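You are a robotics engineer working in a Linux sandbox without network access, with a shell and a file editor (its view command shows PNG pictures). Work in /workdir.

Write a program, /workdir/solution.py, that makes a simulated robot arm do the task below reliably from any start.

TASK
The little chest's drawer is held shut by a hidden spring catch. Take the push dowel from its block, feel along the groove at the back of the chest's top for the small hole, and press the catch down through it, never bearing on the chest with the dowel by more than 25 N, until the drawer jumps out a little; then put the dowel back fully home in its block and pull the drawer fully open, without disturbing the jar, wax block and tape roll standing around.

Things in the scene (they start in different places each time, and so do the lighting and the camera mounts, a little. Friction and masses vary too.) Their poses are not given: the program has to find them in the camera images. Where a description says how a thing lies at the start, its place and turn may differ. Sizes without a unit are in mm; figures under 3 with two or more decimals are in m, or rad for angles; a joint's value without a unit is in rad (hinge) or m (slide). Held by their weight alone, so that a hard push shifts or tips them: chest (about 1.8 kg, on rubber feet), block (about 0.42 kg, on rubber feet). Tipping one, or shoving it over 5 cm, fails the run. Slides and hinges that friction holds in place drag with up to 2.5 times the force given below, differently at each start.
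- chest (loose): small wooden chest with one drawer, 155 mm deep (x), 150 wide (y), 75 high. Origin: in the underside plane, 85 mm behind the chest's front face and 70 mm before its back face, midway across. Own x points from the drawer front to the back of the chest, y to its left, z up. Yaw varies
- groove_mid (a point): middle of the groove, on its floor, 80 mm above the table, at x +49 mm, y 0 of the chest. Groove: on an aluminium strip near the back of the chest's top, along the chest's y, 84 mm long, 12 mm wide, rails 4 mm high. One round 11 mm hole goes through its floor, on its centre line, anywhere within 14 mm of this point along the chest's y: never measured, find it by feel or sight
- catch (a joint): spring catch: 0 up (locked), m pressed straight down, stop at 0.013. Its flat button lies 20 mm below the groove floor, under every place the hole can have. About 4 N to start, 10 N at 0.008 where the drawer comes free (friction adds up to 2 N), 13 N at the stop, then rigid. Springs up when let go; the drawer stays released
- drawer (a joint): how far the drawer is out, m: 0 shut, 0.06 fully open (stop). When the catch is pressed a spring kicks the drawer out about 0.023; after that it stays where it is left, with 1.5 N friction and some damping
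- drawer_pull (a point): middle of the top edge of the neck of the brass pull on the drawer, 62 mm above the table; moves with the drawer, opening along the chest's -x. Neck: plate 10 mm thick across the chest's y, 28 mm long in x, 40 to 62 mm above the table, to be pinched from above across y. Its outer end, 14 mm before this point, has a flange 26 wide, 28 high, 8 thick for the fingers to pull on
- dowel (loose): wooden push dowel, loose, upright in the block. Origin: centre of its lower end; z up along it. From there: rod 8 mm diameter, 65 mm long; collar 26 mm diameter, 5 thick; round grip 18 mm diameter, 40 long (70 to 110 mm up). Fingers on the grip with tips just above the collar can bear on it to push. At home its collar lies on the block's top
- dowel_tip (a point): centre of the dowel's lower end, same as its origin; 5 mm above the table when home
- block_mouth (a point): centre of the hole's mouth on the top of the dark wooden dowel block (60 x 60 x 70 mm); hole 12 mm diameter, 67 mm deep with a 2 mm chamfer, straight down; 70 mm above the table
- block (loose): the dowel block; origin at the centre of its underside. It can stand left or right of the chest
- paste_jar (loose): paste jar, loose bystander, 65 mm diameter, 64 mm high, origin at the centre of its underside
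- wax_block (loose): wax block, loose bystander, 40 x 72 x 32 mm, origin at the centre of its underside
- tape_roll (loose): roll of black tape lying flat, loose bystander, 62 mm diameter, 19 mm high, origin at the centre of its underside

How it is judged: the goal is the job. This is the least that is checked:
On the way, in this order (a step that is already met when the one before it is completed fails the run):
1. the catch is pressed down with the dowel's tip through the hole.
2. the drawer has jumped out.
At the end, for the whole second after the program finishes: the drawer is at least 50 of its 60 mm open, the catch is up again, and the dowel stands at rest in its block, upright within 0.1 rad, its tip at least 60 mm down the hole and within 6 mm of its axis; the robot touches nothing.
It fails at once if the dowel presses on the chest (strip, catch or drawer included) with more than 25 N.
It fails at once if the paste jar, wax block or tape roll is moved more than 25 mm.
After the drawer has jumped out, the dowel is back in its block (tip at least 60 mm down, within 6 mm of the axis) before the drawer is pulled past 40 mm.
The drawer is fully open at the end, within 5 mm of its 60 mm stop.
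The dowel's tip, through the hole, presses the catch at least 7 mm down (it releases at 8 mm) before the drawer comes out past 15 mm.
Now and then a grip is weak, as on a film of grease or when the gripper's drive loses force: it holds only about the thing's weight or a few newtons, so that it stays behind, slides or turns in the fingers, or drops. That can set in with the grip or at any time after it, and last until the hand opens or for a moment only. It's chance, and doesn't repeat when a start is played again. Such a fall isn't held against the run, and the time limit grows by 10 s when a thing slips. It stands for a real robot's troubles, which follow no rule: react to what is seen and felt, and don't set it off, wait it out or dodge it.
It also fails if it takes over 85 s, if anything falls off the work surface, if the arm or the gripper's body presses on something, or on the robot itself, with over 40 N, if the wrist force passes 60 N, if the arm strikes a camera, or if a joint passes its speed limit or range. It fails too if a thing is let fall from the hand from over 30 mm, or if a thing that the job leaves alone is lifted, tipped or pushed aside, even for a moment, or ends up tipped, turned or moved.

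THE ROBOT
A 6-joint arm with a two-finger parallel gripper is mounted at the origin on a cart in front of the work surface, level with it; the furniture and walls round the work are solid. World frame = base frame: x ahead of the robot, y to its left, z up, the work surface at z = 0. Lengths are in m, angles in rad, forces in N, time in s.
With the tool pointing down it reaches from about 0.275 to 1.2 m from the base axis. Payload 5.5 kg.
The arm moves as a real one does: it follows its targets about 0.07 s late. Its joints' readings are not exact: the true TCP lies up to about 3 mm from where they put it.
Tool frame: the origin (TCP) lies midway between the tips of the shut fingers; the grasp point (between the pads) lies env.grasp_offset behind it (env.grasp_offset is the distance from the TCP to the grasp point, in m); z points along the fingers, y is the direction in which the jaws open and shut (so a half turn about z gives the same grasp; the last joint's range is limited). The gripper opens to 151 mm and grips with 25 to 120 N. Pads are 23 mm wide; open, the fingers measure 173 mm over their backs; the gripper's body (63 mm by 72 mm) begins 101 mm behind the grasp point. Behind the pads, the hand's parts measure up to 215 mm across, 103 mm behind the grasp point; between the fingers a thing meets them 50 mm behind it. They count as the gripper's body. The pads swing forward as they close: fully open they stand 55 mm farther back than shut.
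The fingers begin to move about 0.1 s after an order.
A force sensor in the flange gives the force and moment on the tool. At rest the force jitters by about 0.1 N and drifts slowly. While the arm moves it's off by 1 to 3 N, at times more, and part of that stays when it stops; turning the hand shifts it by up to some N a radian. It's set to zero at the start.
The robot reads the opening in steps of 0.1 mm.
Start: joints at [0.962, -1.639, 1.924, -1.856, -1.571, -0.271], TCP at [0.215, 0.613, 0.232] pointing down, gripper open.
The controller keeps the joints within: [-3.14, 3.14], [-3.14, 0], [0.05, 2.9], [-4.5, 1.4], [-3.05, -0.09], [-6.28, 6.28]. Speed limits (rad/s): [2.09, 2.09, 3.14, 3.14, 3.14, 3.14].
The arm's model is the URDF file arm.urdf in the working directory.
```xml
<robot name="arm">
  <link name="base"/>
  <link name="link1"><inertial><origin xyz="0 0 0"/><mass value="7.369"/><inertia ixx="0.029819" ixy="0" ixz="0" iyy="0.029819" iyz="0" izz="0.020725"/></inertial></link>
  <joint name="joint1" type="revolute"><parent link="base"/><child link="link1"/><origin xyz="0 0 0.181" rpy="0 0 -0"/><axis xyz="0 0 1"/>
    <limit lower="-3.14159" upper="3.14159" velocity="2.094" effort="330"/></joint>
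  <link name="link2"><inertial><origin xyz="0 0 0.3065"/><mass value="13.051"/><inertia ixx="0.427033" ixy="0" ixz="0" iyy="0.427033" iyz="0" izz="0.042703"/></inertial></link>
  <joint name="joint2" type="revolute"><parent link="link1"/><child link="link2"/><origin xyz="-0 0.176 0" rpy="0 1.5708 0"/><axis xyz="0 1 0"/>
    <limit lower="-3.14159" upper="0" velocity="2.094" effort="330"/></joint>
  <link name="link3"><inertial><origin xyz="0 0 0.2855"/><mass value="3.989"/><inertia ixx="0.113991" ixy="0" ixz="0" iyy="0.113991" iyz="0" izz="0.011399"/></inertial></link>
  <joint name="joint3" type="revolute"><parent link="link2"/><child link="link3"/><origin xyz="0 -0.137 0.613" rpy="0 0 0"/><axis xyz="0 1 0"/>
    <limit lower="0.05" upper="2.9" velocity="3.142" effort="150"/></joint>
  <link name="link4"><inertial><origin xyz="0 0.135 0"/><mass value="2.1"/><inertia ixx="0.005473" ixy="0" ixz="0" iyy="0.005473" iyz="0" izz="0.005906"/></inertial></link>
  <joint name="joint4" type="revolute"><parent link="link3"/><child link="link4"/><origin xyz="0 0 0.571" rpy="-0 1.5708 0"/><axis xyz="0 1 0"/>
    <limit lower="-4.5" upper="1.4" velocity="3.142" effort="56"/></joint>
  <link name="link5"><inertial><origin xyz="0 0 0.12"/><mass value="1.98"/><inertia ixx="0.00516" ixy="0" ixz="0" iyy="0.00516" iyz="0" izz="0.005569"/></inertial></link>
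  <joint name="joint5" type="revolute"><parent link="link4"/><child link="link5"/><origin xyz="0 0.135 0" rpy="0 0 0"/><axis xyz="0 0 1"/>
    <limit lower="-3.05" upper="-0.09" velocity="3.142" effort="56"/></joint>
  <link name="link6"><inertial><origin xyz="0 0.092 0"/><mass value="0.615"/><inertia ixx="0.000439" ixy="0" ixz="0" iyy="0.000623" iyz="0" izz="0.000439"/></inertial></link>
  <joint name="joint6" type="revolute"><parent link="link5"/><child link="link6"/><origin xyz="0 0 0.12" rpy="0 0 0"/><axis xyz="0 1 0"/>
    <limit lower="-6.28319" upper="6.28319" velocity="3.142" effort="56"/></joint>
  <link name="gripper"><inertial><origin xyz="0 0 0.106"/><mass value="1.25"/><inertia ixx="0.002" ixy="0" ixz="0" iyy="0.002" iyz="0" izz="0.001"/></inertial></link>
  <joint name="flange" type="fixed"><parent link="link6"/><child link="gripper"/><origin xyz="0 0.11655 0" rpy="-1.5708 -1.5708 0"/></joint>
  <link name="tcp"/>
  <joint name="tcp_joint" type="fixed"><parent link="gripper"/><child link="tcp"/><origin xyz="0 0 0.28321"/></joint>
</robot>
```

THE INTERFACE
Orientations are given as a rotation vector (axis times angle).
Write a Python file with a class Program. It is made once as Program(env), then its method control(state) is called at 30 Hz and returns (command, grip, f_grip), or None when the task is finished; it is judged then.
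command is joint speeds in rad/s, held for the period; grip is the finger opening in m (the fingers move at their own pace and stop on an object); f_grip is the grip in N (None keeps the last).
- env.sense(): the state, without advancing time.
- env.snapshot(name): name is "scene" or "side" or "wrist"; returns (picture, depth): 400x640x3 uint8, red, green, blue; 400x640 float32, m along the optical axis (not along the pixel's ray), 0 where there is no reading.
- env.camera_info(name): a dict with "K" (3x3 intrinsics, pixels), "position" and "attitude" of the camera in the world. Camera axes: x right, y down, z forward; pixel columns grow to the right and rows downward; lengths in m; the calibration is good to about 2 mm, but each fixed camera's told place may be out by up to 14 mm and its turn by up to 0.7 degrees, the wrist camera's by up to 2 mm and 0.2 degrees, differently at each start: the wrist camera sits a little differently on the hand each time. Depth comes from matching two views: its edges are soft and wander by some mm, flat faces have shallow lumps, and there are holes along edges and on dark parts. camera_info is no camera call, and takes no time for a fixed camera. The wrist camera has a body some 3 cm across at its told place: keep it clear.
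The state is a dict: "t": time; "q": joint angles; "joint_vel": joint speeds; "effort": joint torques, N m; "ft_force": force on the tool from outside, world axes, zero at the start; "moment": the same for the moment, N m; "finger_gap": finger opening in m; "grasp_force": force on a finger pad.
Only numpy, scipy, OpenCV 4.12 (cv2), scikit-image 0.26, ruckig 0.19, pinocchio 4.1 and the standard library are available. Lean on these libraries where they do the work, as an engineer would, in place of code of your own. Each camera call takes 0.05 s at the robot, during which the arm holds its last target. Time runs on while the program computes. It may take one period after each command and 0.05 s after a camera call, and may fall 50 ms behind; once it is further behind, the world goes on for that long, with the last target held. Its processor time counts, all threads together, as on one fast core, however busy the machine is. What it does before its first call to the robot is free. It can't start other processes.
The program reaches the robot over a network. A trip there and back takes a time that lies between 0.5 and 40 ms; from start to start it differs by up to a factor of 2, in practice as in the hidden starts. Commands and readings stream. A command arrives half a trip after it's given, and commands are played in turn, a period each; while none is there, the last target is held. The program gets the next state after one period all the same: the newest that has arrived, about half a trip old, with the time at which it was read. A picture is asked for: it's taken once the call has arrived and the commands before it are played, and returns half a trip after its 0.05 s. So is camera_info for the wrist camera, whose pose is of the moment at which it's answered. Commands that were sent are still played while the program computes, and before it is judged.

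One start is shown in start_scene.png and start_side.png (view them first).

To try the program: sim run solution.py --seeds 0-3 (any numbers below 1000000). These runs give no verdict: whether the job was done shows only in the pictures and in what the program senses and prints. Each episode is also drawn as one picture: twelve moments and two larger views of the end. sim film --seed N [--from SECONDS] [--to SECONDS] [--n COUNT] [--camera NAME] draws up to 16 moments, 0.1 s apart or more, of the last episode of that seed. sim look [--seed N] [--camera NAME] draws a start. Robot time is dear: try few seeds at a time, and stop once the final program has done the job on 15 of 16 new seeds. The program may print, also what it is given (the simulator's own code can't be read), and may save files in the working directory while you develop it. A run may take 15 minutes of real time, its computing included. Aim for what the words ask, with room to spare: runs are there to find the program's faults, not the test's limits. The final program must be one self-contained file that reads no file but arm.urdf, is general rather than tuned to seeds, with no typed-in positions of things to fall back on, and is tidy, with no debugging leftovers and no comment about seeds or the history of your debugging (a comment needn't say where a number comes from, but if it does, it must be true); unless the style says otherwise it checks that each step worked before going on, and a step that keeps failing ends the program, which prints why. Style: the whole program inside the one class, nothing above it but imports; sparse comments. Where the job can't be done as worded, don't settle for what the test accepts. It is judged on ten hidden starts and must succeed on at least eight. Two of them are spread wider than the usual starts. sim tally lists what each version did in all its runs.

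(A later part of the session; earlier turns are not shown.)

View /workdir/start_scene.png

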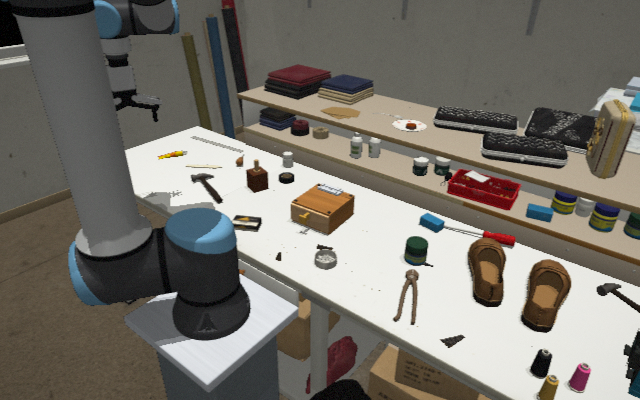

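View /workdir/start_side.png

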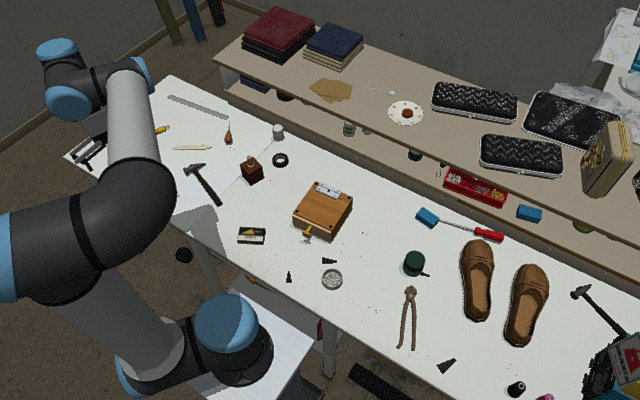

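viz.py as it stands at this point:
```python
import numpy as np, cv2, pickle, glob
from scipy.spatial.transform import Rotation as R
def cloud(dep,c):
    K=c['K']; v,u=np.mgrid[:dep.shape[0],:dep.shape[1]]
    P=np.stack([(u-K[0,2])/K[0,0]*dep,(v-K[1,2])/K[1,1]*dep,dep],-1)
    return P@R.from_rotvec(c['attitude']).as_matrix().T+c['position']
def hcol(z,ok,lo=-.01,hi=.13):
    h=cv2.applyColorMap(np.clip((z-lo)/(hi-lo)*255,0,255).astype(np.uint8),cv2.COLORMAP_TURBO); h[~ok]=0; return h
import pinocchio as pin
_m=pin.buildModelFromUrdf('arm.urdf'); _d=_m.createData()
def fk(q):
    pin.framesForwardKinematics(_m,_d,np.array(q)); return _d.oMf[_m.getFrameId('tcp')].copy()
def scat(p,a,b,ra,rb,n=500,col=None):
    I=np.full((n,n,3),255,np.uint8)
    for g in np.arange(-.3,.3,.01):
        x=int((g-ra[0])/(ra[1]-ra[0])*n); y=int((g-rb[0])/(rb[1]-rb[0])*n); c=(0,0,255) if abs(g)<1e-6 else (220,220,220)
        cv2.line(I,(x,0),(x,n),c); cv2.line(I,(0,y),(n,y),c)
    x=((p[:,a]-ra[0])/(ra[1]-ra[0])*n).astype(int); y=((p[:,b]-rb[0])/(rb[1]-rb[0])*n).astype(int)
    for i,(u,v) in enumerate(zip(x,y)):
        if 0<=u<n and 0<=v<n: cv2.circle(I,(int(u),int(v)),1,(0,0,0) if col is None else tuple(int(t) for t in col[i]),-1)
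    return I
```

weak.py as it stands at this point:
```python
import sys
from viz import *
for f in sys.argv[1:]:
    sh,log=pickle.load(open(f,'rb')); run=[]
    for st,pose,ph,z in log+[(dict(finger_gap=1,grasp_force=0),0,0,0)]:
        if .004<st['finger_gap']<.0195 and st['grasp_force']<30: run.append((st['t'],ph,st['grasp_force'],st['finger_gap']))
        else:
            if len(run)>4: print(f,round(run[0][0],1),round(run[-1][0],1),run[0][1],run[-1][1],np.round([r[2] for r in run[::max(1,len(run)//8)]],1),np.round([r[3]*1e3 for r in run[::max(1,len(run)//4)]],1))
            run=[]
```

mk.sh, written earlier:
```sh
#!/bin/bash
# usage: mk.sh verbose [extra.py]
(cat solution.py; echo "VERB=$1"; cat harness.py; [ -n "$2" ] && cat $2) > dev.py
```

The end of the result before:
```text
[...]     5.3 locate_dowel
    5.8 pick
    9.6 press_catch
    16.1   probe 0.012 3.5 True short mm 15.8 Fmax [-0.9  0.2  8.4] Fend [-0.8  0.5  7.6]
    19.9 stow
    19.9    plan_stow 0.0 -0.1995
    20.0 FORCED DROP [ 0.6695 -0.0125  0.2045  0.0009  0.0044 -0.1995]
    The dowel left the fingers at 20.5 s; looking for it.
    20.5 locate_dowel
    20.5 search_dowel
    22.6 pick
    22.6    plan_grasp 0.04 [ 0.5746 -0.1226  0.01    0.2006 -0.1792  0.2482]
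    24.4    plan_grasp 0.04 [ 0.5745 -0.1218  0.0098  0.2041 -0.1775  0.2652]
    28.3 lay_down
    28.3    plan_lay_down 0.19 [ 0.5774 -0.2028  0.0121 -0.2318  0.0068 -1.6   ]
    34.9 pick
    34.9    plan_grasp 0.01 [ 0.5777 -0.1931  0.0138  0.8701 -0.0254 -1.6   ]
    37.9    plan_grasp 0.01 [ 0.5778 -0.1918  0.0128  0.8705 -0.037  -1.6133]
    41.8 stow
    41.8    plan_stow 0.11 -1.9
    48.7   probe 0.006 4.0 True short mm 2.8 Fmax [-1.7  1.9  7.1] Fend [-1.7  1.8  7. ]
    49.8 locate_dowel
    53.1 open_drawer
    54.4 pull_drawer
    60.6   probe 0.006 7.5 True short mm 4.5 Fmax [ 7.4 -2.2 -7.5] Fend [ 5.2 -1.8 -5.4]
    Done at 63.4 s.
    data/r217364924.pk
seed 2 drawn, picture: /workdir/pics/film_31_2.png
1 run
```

```bash
cd /workdir; python - <<'E'
from viz import *
sh,log=pickle.load(open('data/r217364924.pk','rb'))
for s in sh[:10]: print(round(s['t'],1),s['phase'],s['held'])
for st,pose,ph,z in log:
    if 19.4<st['t']<20.6: print(round(st['t'],2),ph,pose.round(4),round(st['finger_gap'],4))
E
python weak.py data/r217364924.pk
```

```text
0.0  None
2.4  None
2.5  None
3.8  None
5.3 locate_dowel None
5.8 locate_dowel None
9.6 pick (array([5.66075360e-18, 8.73624297e-18, 7.30000000e-02]), array([ 2.14928892e-18, -2.76652654e-19, -1.00000000e+00]))
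11.1 press_catch (array([-0.00047445,  0.        ,  0.07949127]), array([ 0.00369116, -0.        , -0.99999319]))
18.7 press_catch (array([-0.00065601,  0.        ,  0.07946422]), array([ 0.00461971, -0.        , -0.99998933]))
19.9 press_catch (array([-0.00065601,  0.        ,  0.07946422]), array([ 0.00461971, -0.        , -0.99998933]))
19.41 press_catch [ 0.6721 -0.0106  0.1926  0.0009  0.0045 -0.1995] 0.0156
19.44 press_catch [ 0.6721 -0.0106  0.1964  0.0009  0.0045 -0.1995] 0.0156
19.48 press_catch [ 0.6721 -0.0106  0.1996  0.0009  0.0045 -0.1995] 0.0156
19.51 press_catch [ 0.6721 -0.0106  0.2021  0.0009  0.0045 -0.1995] 0.0156
19.54 press_catch [ 0.6721 -0.0106  0.2036  0.0009  0.0045 -0.1995] 0.0156
19.57 press_catch [ 0.6721 -0.0106  0.2043  0.0009  0.0045 -0.1995] 0.0156
19.61 press_catch [ 0.6721 -0.0106  0.2045  0.0009  0.0045 -0.1995] 0.0156
19.64 press_catch [ 0.6721 -0.0106  0.2045  0.0009  0.0045 -0.1995] 0.0156
19.68 press_catch [ 0.6721 -0.0106  0.2045  0.0009  0.0045 -0.1995] 0.0156
19.71 press_catch [ 0.6721 -0.0106  0.2045  0.0009  0.0045 -0.1995] 0.0156
19.74 press_catch [ 0.6721 -0.0106  0.2045  0.0009  0.0045 -0.1995] 0.0156
19.77 press_catch [ 0.6721 -0.0106  0.2045  0.0009  0.0045 -0.1995] 0.0156
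19.81 press_catch [ 0.6721 -0.0106  0.2045  0.0009  0.0045 -0.1995] 0.0156
19.84 press_catch [ 0.6721 -0.0106  0.2045  0.0009  0.0045 -0.1995] 0.0156
19.88 stow [ 0.6721 -0.0106  0.2045  0.0009  0.0045 -0.1995] 0.0156
19.98 stow [ 0.6718 -0.0108  0.2045  0.0009  0.0045 -0.1995] 0.0156
20.01 stow [ 0.671  -0.0114  0.2045  0.0009  0.0045 -0.1995] 0.0156
20.04 stow [ 0.6695 -0.0125  0.2045  0.0009  0.0044 -0.1995] 0.0156
20.07 stow [ 0.6672 -0.0142  0.2045  0.0009  0.0044 -0.1995] 0.0156
20.11 stow [ 0.6639 -0.0165  0.2045  0.0009  0.0042 -0.1995] 0.0156
20.14 stow [ 0.6597 -0.0195  0.2045  0.0008  0.0041 -0.1995] 0.0156
20.18 stow [ 0.6547 -0.0232  0.2045  0.0008  0.0039 -0.1995] 0.0171
20.21 stow [ 0.6487 -0.0275  0.2045  0.0007  0.0037 -0.1995] 0.0218
20.24 stow [ 0.6418 -0.0324  0.2045  0.0007  0.0035 -0.1995] 0.0238
20.27 stow [ 6.341e-01 -3.800e-02  2.045e-01  6.000e-04  3.200e-03 -1.995e-01] 0.024
20.31 stow [ 6.254e-01 -4.430e-02  2.045e-01  6.000e-04  2.900e-03 -1.995e-01] 0.024
20.34 stow [ 6.158e-01 -5.120e-02  2.045e-01  5.000e-04  2.500e-03 -1.995e-01] 0.024
20.38 stow [ 6.053e-01 -5.870e-02  2.045e-01  4.000e-04  2.200e-03 -1.995e-01] 0.0225
20.41 stow [ 5.941e-01 -6.690e-02  2.045e-01  4.000e-04  1.800e-03 -1.995e-01] 0.0176
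20.44 stow [ 5.823e-01 -7.540e-02  2.045e-01  3.000e-04  1.400e-03 -1.995e-01] 0.0124
20.48 stow [ 5.702e-01 -8.410e-02  2.045e-01  2.000e-04  9.000e-04 -1.995e-01] 0.007
20.51 search_dowel [ 5.702e-01 -8.410e-02  2.046e-01  2.000e-04  9.000e-04 -1.993e-01] 0.0016
20.54 search_dowel [ 5.702e-01 -8.410e-02  2.049e-01  2.000e-04  9.000e-04 -1.984e-01] 0.0002
20.57 search_dowel [ 5.702e-01 -8.410e-02  2.059e-01  2.000e-04  9.000e-04 -1.959e-01] 0.0
```

```bash
cd /workdir; sed -n 328,590p solution.py; awk 'length>120' solution.py; wc -l solution.py
```

```bash
cd /workdir; sim run solution.py --seeds 100-107
```

```text
                strain = (self.state["ft_force"] - self.force_zero) / self.STIFFNESS  # from the closing pads
                yield from self.move(self.shifted(self.pose, strain))
                stop = self.shifted(self.pose, (self.DRAWER_STROKE - out) * outwards)
                yield from self.probe(self.shifted(stop, -0.003 * outwards), 0.04, 10.0, zero=False)
                yield from self.probe(self.shifted(stop, 0.005 * outwards), self.CREEP, 7.5, zero=False)
            yield from self.grip(self.OPEN)
        yield from self.move([*self.pose[:2], 0.11, *self.pose[3:]], 0.15)

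    # ---- where things are, and how the dowel is held

    def chest_yaw(self):
        return np.arctan2(self.chest.rotation[1, 0], self.chest.rotation[0, 0])

    def over_chest(self, x, z):
        return np.array([*self.chest.act(np.array([x, 0.0, 0.0]))[:2], z, 0, 0, self.chest_yaw()])

    def aim(self):
        middle = self.chest.act(np.array([self.GROOVE_X, 0.0, self.GROOVE_FLOOR]))
        return middle if self.hole is None else self.hole

    def grip_middle(self, dowel):
        return dowel[0] + (self.COLLAR_TOP + self.DOWEL_LENGTH) / 2 * dowel[1]

    def is_home(self, dowel):
        tip, axis = dowel
        offset = tip - self.block
        return axis[2] > np.cos(0.08) and np.hypot(*offset[:2]) < 0.01 and offset[2] < -0.061

    def grip_angle(self):
        return np.arccos(np.clip(-self.held[1][2], -1, 1))

    def grip_place(self):
        tip, axis = self.held
        return -tip @ axis

    def can_stow(self):
        return self.grip_angle() < self.MAX_LEAN + 0.04 and self.grip_place() > self.ROD_LENGTH

    def well_held(self):
        return self.can_stow() and self.grip_angle() < 0.15 and self.grip_place() < self.GRIP_AT + 0.011

    def carrying(self, tip_goal, yaw):
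        """The hand pose that holds the dowel upright with its tip at tip_goal."""
        tip, axis = self.held
        turn = self.rotation([0, 0, 0, 0, 0, yaw])
        turn = self.turn_between(turn @ axis, self.UP) @ turn
        return self.pose_of(np.asarray(tip_goal) - turn @ tip, turn)

    # ---- planning for a dowel that has been dropped

    def upright_grasp(self, dowel, spare):
        """The grasp along a standing dowel, spare above the usual place, and the pose before it."""
        tip, axis = dowel
        turn = self.turn_between(self.UP, axis) @ self.rotation([0, 0, 0, 0, 0, self.chest_yaw()])
        grasp = self.pose_of(tip + (self.GRIP_AT + spare) * axis, turn)
        return grasp, self.shifted(grasp, 0.06 * axis)

    def lying_grasp(self, dowel, angle, along, roll=0.0):
        """The grasp with the fingers at an angle to the dowel, and the pose before it."""
        tip, axis = dowel
        under = pin.exp3(roll * axis) @ self.unit(axis[2] * axis - self.UP)
        z = np.sin(angle) * under - np.cos(angle) * axis
        x = -np.cos(angle) * under - np.sin(angle) * axis
        y = np.cross(z, x)
        reach = np.clip(0.0085 - self.PAD_HALF_WIDTH * abs(np.cos(angle)) - 0.02 * abs(roll), 0.0, 0.007)
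        along += self.PAD_HALF_WIDTH * np.sin(angle) + 0.024 * max(0.0, -np.cos(angle))  # pads off the collar
        point = tip + along * axis + reach * under
        grasp = self.pose_of(point, np.column_stack([x, y, z]))
        return grasp, self.shifted(grasp, 0.06 * self.unit(self.UP - y[2] * y))

    def grasps(self, dowel):
        """Grasps from the most to the least useful; the later ones only serve to move the dowel."""
        if dowel[1][2] > 0.85:
            yield from (self.upright_grasp(dowel, spare) for spare in (0.0, 0.008, 0.018))
        rolls = (0.0, 0.15, -0.15, 0.3, -0.3)
        on_grip = (self.GRIP_AT, self.GRIP_AT + 0.008, self.GRIP_AT + 0.016)
        on_rod = (0.02, 0.008, -0.002)
        for angles, places in (((0.0, 0.4, 0.6, self.SLANT, self.MAX_LEAN), on_grip),
                               ((1.67, 1.4, 1.15, 1.9, 2.15), on_grip + on_rod),
                               ((0.9, 0.6), on_rod)):
            for along, roll, angle in itertools.product(places, rolls, angles):
                yield self.lying_grasp(dowel, angle, along, roll)

    def plan_grasp(self, dowel, heights):
        for grasp, above in self.grasps(dowel):
            if any(np.abs((grasp - failed) * [25, 25, 25, 1, 1, 1]).max() < 0.1 for failed in self.failed_grasps):
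                continue
            if all(self.is_clear(pose, heights) for pose in np.linspace(grasp, above, 4)):
                return grasp, above
        return None

    def plan_stow(self):
        if self.grip_angle() < 0.3:
            return self.chest_yaw()
        heights = self.height_map()
        seat = self.block - self.ROD_LENGTH * self.UP
        for yaw in sorted(np.arange(*self.YAW_RANGE, 0.3), key=lambda a: abs(a - self.pose[5] / 2)):
            if all(self.is_clear(self.carrying(seat + up * self.UP, yaw), heights) for up in (0.0, 0.12)):
                return yaw
        raise self.Failed("there is no room to bring the dowel to its block")

    def plan_lay_down(self):
        heights = self.height_map()
        room = ndimage.distance_transform_edt(np.abs(heights - self.chest.translation[2]) < 0.005) * self.CELL
        cells = 6 * np.argwhere(room[::6, ::6] > 0.055)
        options = []
        for cell, yaw in itertools.product(cells, np.arange(*self.YAW_RANGE, 0.4)):
            spot = self.MAP_CORNER + (cell + 0.5) * self.CELL
            effort = np.linalg.norm(spot - self.pose[:2]) + 0.1 * abs(yaw - self.pose[5]) + 0.3 * abs(np.cos(yaw))
            if spot[0] < self.x_limit - 0.04:
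                options.append((effort - 4 * min(room[tuple(cell)], 0.1), *spot, yaw))
        tip, axis = self.held
        for _, x, y, yaw in sorted(options)[:600]:
            turn = self.rotation([0, 0, 0, 0, 0, yaw])
            lying = self.unit(self.unit(turn @ axis * [1, 1, 0]) - 0.1 * self.UP)  # on collar and grip end
            turn = self.turn_between(turn @ axis, lying) @ turn
            dowel = (np.array([x, y, self.chest.translation[2] + 0.013]) - self.COLLAR_TOP * lying, lying)
            goal = self.pose_of(dowel[0] - turn @ tip, turn)
            ends = self.cells(np.array([dowel[0], dowel[0] + self.DOWEL_LENGTH * lying]))[0]
            if (room[tuple(ends.T)].min() > 0.025
                    and self.is_clear(self.lying_grasp(dowel, self.SLANT, self.GRIP_AT)[0], heights)
                    and self.is_clear(self.shifted(goal, 0.003 * self.UP), heights)):
                return goal, dowel
        raise self.Failed("there is no free spot to take the dowel anew")

    def note_obstacles(self, view, dowel):
        points = view.points[view.crisp & ~view.hand][::2]
        near = np.linalg.norm(points - dowel[0], axis=1) < 0.13
        near[near] = self.dowel_distance(points[near], *dowel) < 0.005
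        self.obstacles.append(points[~near])

    def height_map(self):
        """Heights of the obstacles; what has not been seen counts as a low one."""
        points = np.vstack(self.obstacles)
        heights = np.full(self.MAP_SHAPE, -1.0)
        cells, inside = self.cells(points)
        np.maximum.at(heights, tuple(cells[inside].T), points[inside, 2])
        unseen = heights < -0.02
        distance, nearest = ndimage.distance_transform_edt(unseen, return_indices=True)
        heights = np.where(distance > 5, 0.02, heights[tuple(nearest)])
        table = self.chest.translation[2]
        return np.where(np.abs(heights - table) < 0.005, table + 0.001, heights)

    def is_clear(self, pose, heights):
        """Whether the arm can take this pose, with hand and wrist above everything around."""
        if np.hypot(pose[3], pose[4]) > self.MAX_LEAN + 0.05:
            return False
        if not self.is_above(self.hand_shape @ self.rotation(pose).T + pose[:3], heights):
            return False
        q = self.joint_path(pose)[-1]
        reached = np.linalg.norm(self.forward(q).translation - pose[:3]) < 1e-3
        in_range = np.all((q > self.model.lowerPositionLimit + 0.2) & (q < self.model.upperPositionLimit - 0.2))
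        wrist = np.array([self.data.oMi[joint].translation for joint in (4, 5, 6)])
        housings = (wrist[:, None] + self.box_points([-0.08] * 3, [0.08] * 3, 0.04)).reshape(-1, 3)
        off_base = q[2] < 2.55 and np.linalg.norm(wrist[:, :2], axis=1).min() > 0.3
        return reached and in_range and off_base and self.is_above(housings, heights)

    def is_above(self, points, heights):
        cells, inside = self.cells(points)
        return np.all(points[inside, 2] > heights[tuple(cells[inside].T)])

    def cells(self, points):
        cells = np.floor((points[:, :2] - self.MAP_CORNER) / self.CELL).astype(int)
        return cells, np.all((cells >= 0) & (cells < self.MAP_SHAPE), axis=1)

    @staticmethod
    def box_points(low, high, step):
        axes = [np.linspace(a, b, int(np.ceil((b - a) / step)) + 1) for a, b in zip(low, high)]
        return np.stack(np.meshgrid(*axes), axis=-1).reshape(-1, 3)

    # ---- seeing

    @staticmethod
    def placement(info):
        return pin.SE3(pin.exp3(np.array(info["attitude"], float)), np.array(info["position"], float))

    def picture(self, name, K, camera):
        raw = self.env.snapshot(name)[1]
        depth = np.where(raw > 0, raw, cv2.medianBlur(raw, 3))
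        rows, columns = np.indices(depth.shape, dtype=np.float32)
        rays = np.dstack([(columns - K[0, 2]) / K[0, 0], (rows - K[1, 2]) / K[1, 1], np.ones_like(rows)])
        rays = (rays @ camera.rotation.T).astype(np.float32)
        spread = cv2.morphologyEx(depth, cv2.MORPH_GRADIENT, np.ones((3, 3), np.uint8))
        return SimpleNamespace(camera=camera, depth=depth, rays=rays, valid=depth > 0,
                               crisp=(depth > 0) & (spread < 0.04 * depth),
                               points=rays * depth[..., None] + camera.translation.astype(np.float32))

    def look(self):
        yield from self.settle()
        hand = self.forward(np.array(self.state["q"]))
        view = self.last_view = self.picture("wrist", self.wrist_K, hand * self.mount)
        view.local = (view.points - hand.translation) @ hand.rotation
        view.hand = (view.local[..., 2] < 0.004) & (np.abs(view.local[..., :2]) < [0.05, 0.08]).all(axis=-1)
        return view

    def calibrate_camera(self):
        """Corrects the wrist camera's place on the hand by where it sees the finger pads."""
        view = yield from self.look()
        points = view.local[view.valid & view.hand]
        points = points[(points[:, 2] > -0.032) & (points[:, 2] < -0.012)]
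        face = np.median(points[np.abs(points[:, 0] - self.PAD_HALF_WIDTH) < 0.004, 0])
        across = points[np.abs(points[:, 0] - face) < 0.0015, 1]
        if min(np.sum(across > 0), np.sum(across < 0)) > 20:
            middle = np.mean([np.percentile(side, [4, 96]) for side in (across[across > 0], across[across < 0])])
            self.mount.translation -= np.array([face - self.PAD_HALF_WIDTH, middle, 0.0])

    def spot_chest(self):
        """Rough middle of the chest: a free-standing flat top of its height, in a fixed camera."""
        for name in ("side", "scene"):
            info = self.env.camera_info(name)
            view = self.picture(name, np.array(info["K"]), self.placement(info))
            points = view.points[view.valid]
            points = points[(points[:, 0] > 0.25) & (np.linalg.norm(points[:, :2], axis=1) < 1.15)]
            table = points[np.abs(points[:, 2]) < 0.04][::10]
            for band in (0.015, 0.008, 0.005, 0.005):
                plane = np.linalg.lstsq(np.c_[table[:, :2], np.ones(len(table))], table[:, 2], rcond=None)[0]
                table = table[np.abs(table[:, :2] @ plane[:2] + plane[2] - table[:, 2]) < band]
            points[:, 2] -= points[:, :2] @ plane[:2] + plane[2]
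            cells, inside = self.cells(points[np.abs(points[:, 2] - self.CHEST_TOP - 0.002) < 0.011])
            top = np.zeros(self.MAP_SHAPE, np.float32)
            top[tuple(cells[inside].T)] = 1
            top = cv2.morphologyEx(top, cv2.MORPH_CLOSE, np.ones((3, 3), np.uint8))
            radius = np.hypot(*np.mgrid[-35:36, -35:36]) * self.CELL
            disc, ring = radius < 0.075, (radius > 0.115) & (radius < 0.14)
            score = cv2.filter2D(top, -1, disc / disc.sum() - ring / ring.sum())
            if score.max() > 0.6:
                centre = self.MAP_CORNER + (np.array(np.unravel_index(score.argmax(), score.shape)) + 0.5) * self.CELL
                behind = points[(points[:, 0] > centre[0] + 0.05) & (points[:, 2] > 0.13)]
                self.obstacles.append(behind)
                if len(behind) > 500:
                    self.x_limit = np.percentile(behind[:, 0], 2) - 0.07
                return centre
        raise self.Failed("the fixed cameras show no chest")

    def flat_top(self, view, centre, height, radius, relief):
        """Outline of the level face near centre: its middle, sides and angle, or None."""
        z = view.points[..., 2]
        distance = np.linalg.norm(view.points[..., :2] - np.asarray(centre[:2], np.float32), axis=-1)
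        core = view.crisp & (distance < radius) & (np.abs(z - height) < 0.008)
        if core.sum() < 50:
            return None
        height = np.median(z[core])
        face = view.valid & (distance < 2.2 * radius) & (z > height - 0.0028) & (z < height + relief)
        face = cv2.morphologyEx(face.astype(np.uint8), cv2.MORPH_OPEN, np.ones((3, 3), np.uint8))
        labels, _ = ndimage.label(face)
        votes = np.bincount(labels[core])
        votes[0] = 0
        middle, sides, angle = cv2.minAreaRect(view.points[labels == votes.argmax()][:, :2] * 1000)
        return np.array([middle[0] / 1000, middle[1] / 1000, height]), np.array(sides) / 1000, np.radians(angle)

    def fit_chest(self, view, centre):
        outline = self.flat_top(view, centre, self.CHEST_TOP, 0.07, 0.013)
        if outline is None or np.abs(outline[1] - np.mean(self.CHEST_SIZE)).max() > 0.016:
            return None
        middle, sides, angle = outline
        points = view.points[view.valid & (np.abs(view.points[..., 2] - middle[2]) < 0.02)][::2]
        best, most = None, 0
        for quarter in range(4):
            turn = pin.exp3((angle + quarter * np.pi / 2) * self.UP)
            chest = pin.SE3(turn, middle - turn @ [self.CHEST_FRONT + sides[quarter % 2] / 2, 0, self.CHEST_TOP])
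            x, y, z = ((points - chest.translation) @ turn).T
            strip = (np.abs(x - self.GROOVE_X) < 0.02) & (np.abs(y) < 0.06) & (z > self.GROOVE_FLOOR - 0.001)
            pull = (x < -0.1) & (x > -0.2) & (np.abs(y) < 0.012) & (np.abs(z - self.NECK_TOP) < 0.005)
874 solution.py
```

```text
seed 100: ran (38.03 s)
  peaks (forces smoothed over 0.04 s; joint_speed as a share of its limit): {'wrist_N': 11.82, 'joint_speed': 0.7}
  printed:
    Done at 36.7 s.
seed 101: ran (39.78 s, 0.05 s of it while the program computed)
  peaks (forces smoothed over 0.04 s; joint_speed as a share of its limit): {'wrist_N': 12.06, 'joint_speed': 0.68}
  printed:
    Done at 38.4 s.
seed 102: ran (39.42 s)
  peaks (forces smoothed over 0.04 s; joint_speed as a share of its limit): {'wrist_N': 12.53, 'joint_speed': 0.69}
  printed:
    Done at 38.0 s.
seed 103: ran (39.5 s)
  peaks (forces smoothed over 0.04 s; joint_speed as a share of its limit): {'wrist_N': 12.21, 'joint_speed': 0.69}
  printed:
    Done at 38.1 s.
seed 104: ran (42.31 s)
  peaks (forces smoothed over 0.04 s; joint_speed as a share of its limit): {'wrist_N': 12.04, 'joint_speed': 0.7}
  printed:
    The dowel left the fingers at 8.6 s; looking for it.
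    Done at 40.9 s.
seed 105: ran (39.4 s)
  peaks (forces smoothed over 0.04 s; joint_speed as a share of its limit): {'wrist_N': 12.3, 'joint_speed': 0.66}
  printed:
    Done at 38.0 s.
seed 106: ran (39.59 s, 0.05 s of it while the program computed)
  peaks (forces smoothed over 0.04 s; joint_speed as a share of its limit): {'wrist_N': 12.28, 'joint_speed': 0.7}
  printed:
    Done at 38.2 s.
seed 107: ran (39.17 s, 0.05 s of it while the program computed)
  peaks (forces smoothed over 0.04 s; joint_speed as a share of its limit): {'wrist_N': 12.3, 'joint_speed': 0.7}
  printed:
    Done at 37.8 s.
seed 100 drawn, picture: /workdir/pics/film_39_100.png
seed 101 drawn, picture: /workdir/pics/film_39_101.png
seed 102 drawn, picture: /workdir/pics/film_39_102.png
seed 103 drawn, picture: /workdir/pics/film_39_103.png
seed 104 drawn, picture: /workdir/pics/film_39_104.png
seed 105 drawn, picture: /workdir/pics/film_39_105.png
seed 106 drawn, picture: /workdir/pics/film_39_106.png
seed 107 drawn, picture: /workdir/pics/film_39_107.png
8 run
```

```bash
cd /workdir; sim run solution.py --seeds 108-115 | grep -v drawn; python - <<'E'
import cv2,glob,numpy as np
I=[cv2.resize(cv2.imread(glob.glob(f'pics/film_*_{s}.png')[-1])[675:1000,:600],(480,260),interpolation=cv2.INTER_AREA) for s in range(100,116)]
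for i,im in enumerate(I): cv2.putText(im,str(100+i),(5,250),0,.7,(0,0,255),2)
cv2.imwrite('m.png',np.vstack([np.hstack(I[i:i+4]) for i in range(0,16,4)]))
I=[cv2.resize(cv2.imread(glob.glob(f'pics/film_*_{s}.png')[-1])[800:1060,760:1160],(480,312)) for s in range(100,116)]
for i,im in enumerate(I): cv2.putText(im,str(100+i),(5,300),0,.7,(0,0,255),2)
cv2.imwrite('m2.png',np.vstack([np.hstack(I[i:i+4]) for i in range(0,16,4)]))
E
```

View /workdir/m.png

View /workdir/m2.png

```text
seed 108: ran (38.88 s)
  peaks (forces smoothed over 0.04 s; joint_speed as a share of its limit): {'wrist_N': 11.97, 'joint_speed': 0.7}
  printed:
    Done at 37.5 s.
seed 109: ran (38.68 s)
  peaks (forces smoothed over 0.04 s; joint_speed as a share of its limit): {'wrist_N': 12.06, 'joint_speed': 0.7}
  printed:
    Done at 37.3 s.
seed 110: ran (39.18 s)
  peaks (forces smoothed over 0.04 s; joint_speed as a share of its limit): {'wrist_N': 12.11, 'joint_speed': 0.68}
  printed:
    Done at 37.8 s.
seed 111: ran (39.73 s)
  peaks (forces smoothed over 0.04 s; joint_speed as a share of its limit): {'wrist_N': 12.18, 'joint_speed': 0.69}
  printed:
    Done at 38.4 s.
seed 112: ran (38.51 s)
  peaks (forces smoothed over 0.04 s; joint_speed as a share of its limit): {'wrist_N': 12.92, 'joint_speed': 0.7}
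  printed:
    Done at 37.1 s.
seed 113: ran (42.7 s)
  peaks (forces smoothed over 0.04 s; joint_speed as a share of its limit): {'wrist_N': 12.36, 'joint_speed': 0.64}
  printed:
    The dowel left the fingers at 9.0 s; looking for it.
    Done at 41.3 s.
seed 114: ran (41.44 s)
  peaks (forces smoothed over 0.04 s; joint_speed as a share of its limit): {'wrist_N': 12.9, 'joint_speed': 0.64}
  printed:
    Done at 40.1 s.
seed 115: ran (39.46 s)
  peaks (forces smoothed over 0.04 s; joint_speed as a share of its limit): {'wrist_N': 12.92, 'joint_speed': 0.69}
  printed:
    Done at 38.1 s.
8 run
```

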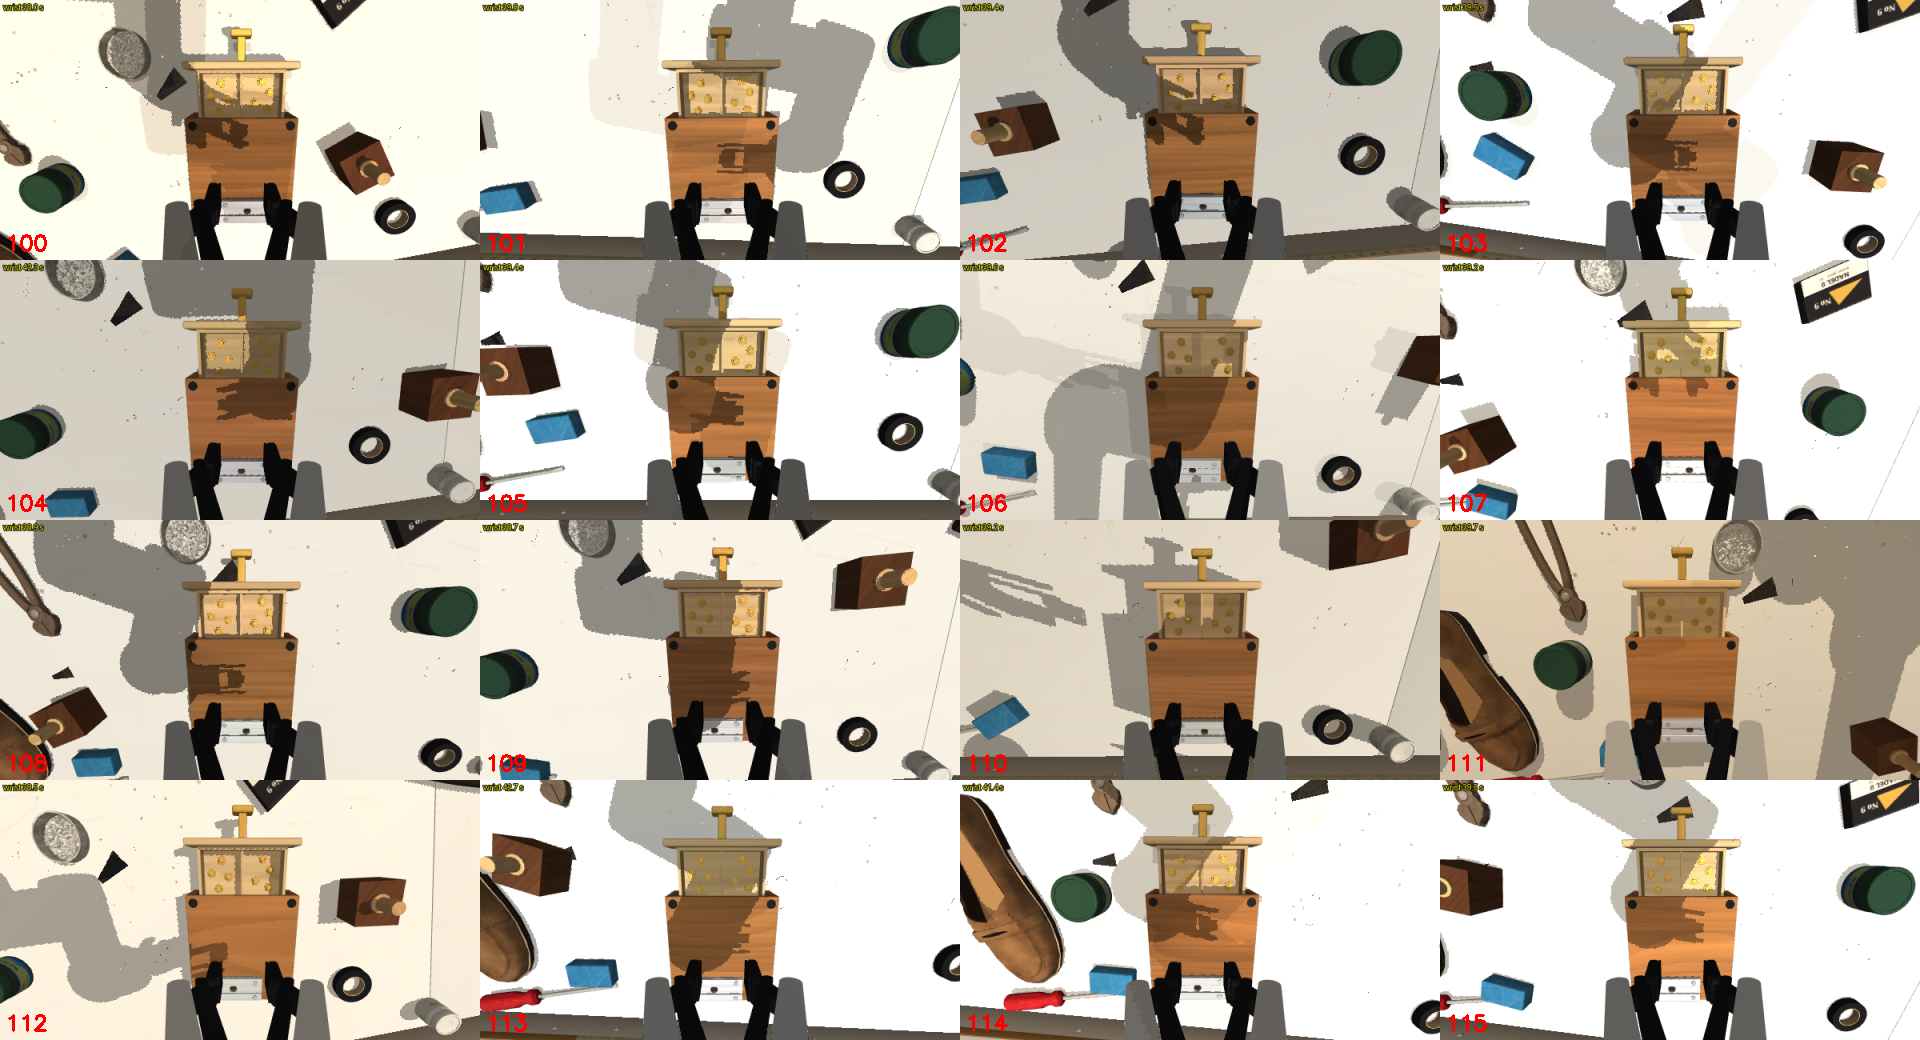

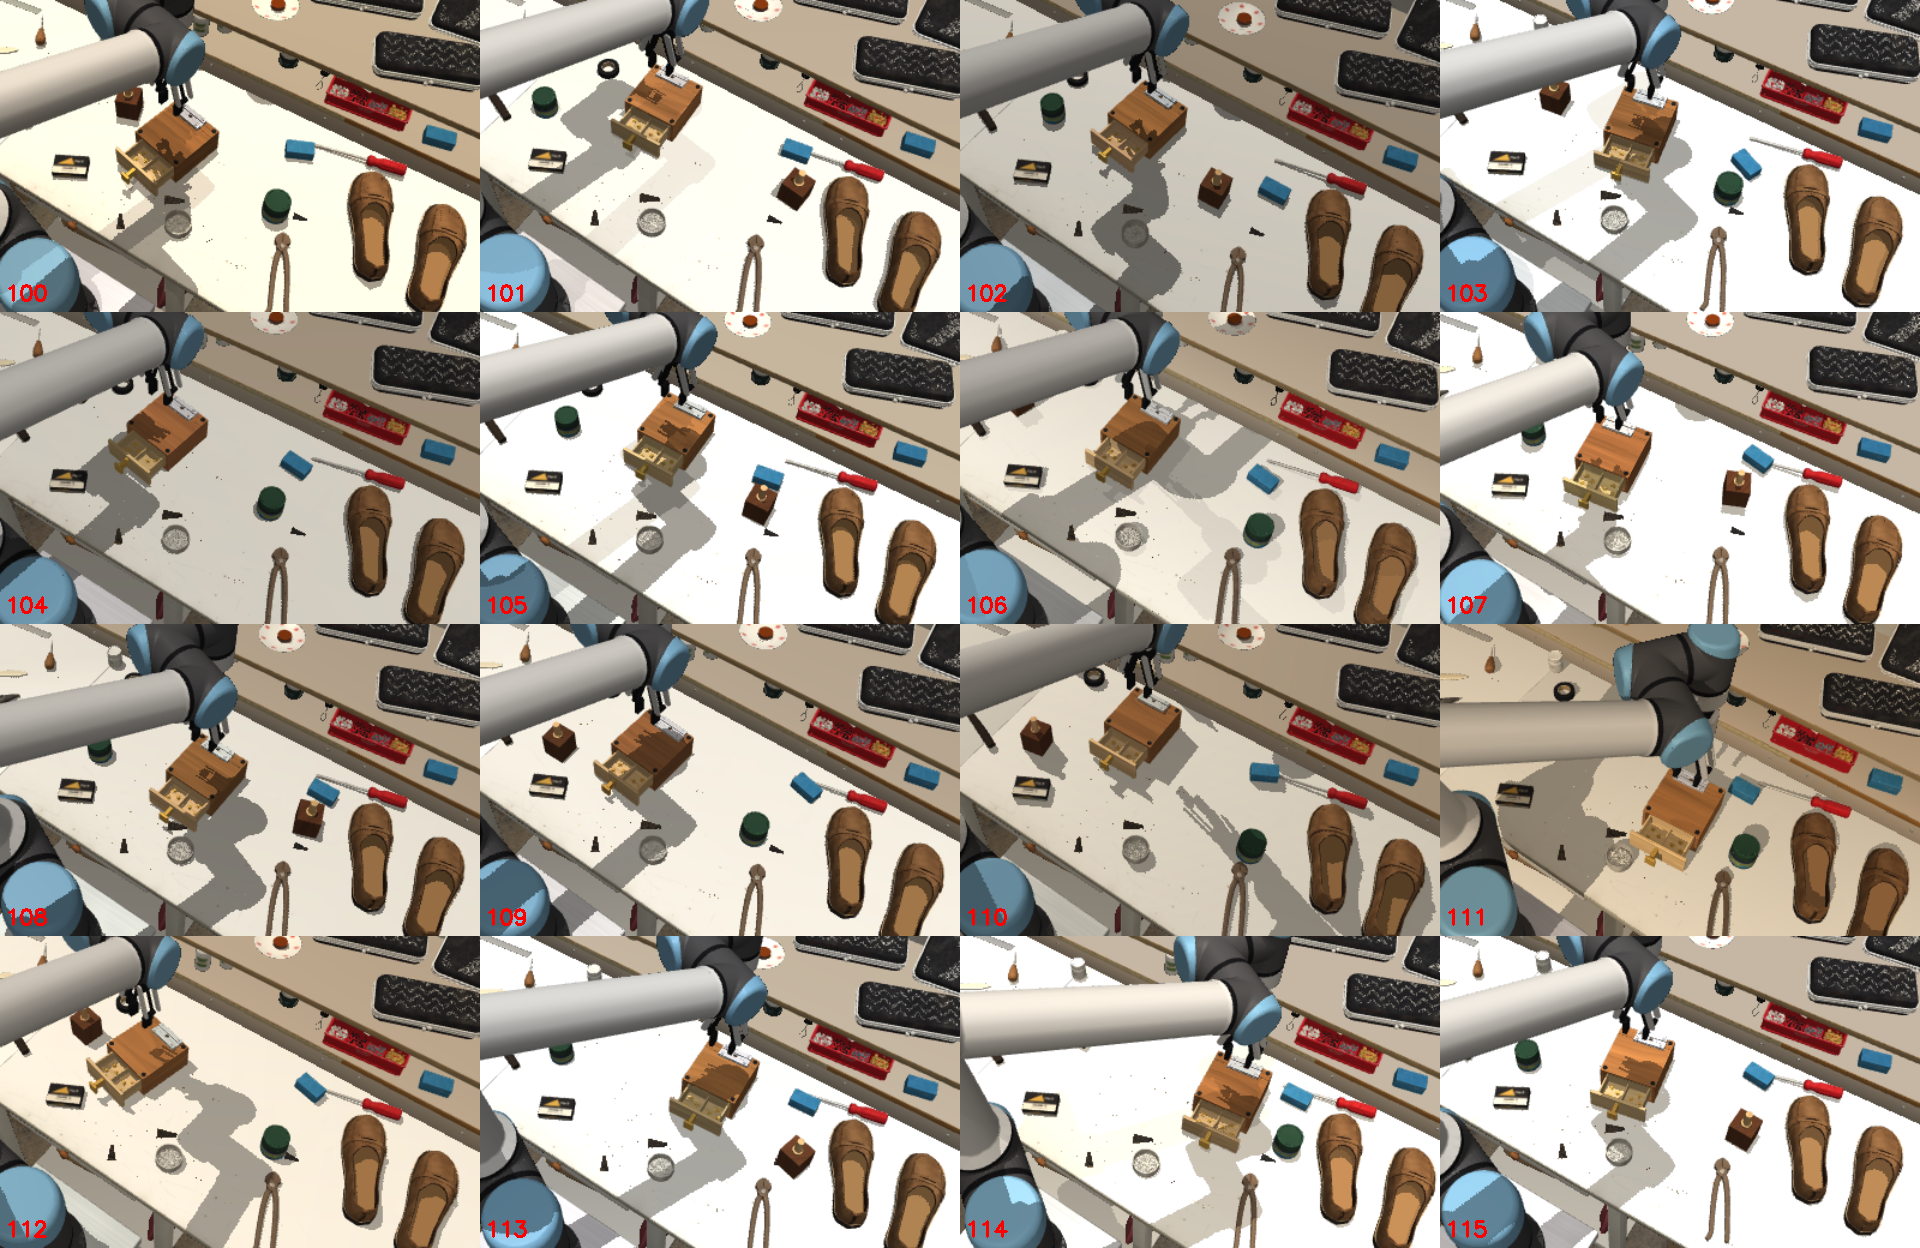

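```bash
cd /workdir; sim tally | tail -40; mkdir -p dev && mv probe*.py harness.py drop* dev.py ed.py hand.py off.py tr.py viz.py weak.py x.py mk.sh m*.png d?.png data dev/ 2>/dev/null; rm -rf __pycache__; ls; grep -n "open(\|seed\|pickle" solution.py
```

```text
versions 1-4: 8 runs
version 5, dev.py: 8 runs, on seeds 5-12; peak wrist force 14 N, highest fall 0 mm, largest shift of a thing to be left alone 0 mm
version 6, dev.py: 2 runs, on seeds 1,3; peak wrist force 13 N, highest fall 80 mm, largest shift of a thing to be left alone 0 mm
version 7, dev.py: 1 runs, on seeds 5; peak wrist force 12 N, highest fall 26 mm, largest shift of a thing to be left alone 0 mm
version 8, dev.py: 1 runs, on seeds 6; peak wrist force 12 N, highest fall 0 mm, largest shift of a thing to be left alone 0 mm
version 9, dev.py: 2 runs, on seeds 7,9; peak wrist force 12 N, highest fall 97 mm, largest shift of a thing to be left alone 0 mm
version 10, dev.py: 2 runs, on seeds 2,10; peak wrist force 13 N, highest fall 225 mm, largest shift of a thing to be left alone 0 mm
version 11, dev.py: 1 runs, on seeds 12; peak wrist force 12 N, highest fall 42 mm, largest shift of a thing to be left alone 0 mm
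version 12, dev.py: 1 runs, on seeds 9; peak wrist force 12 N, highest fall 76 mm, largest shift of a thing to be left alone 0 mm
version 13, dev.py: 3 runs, on seeds 2,10,13; peak wrist force 13 N, highest fall 253 mm, largest shift of a thing to be left alone 0 mm
version 14, dev.py: 1 runs, on seeds 2; peak wrist force 12 N, highest fall 0 mm, largest shift of a thing to be left alone 0 mm
version 15, dev.py: 1 runs, on seeds 2; peak wrist force 12 N, highest fall 238 mm, largest shift of a thing to be left alone 0 mm
version 16, solution.py as it stands: 16 runs, on seeds 100-115; peak wrist force 13 N, highest fall 0 mm, largest shift of a thing to be left alone 0 mm
arm.urdf
dev
pics
solution.py
start_scene.png
start_side.png
```

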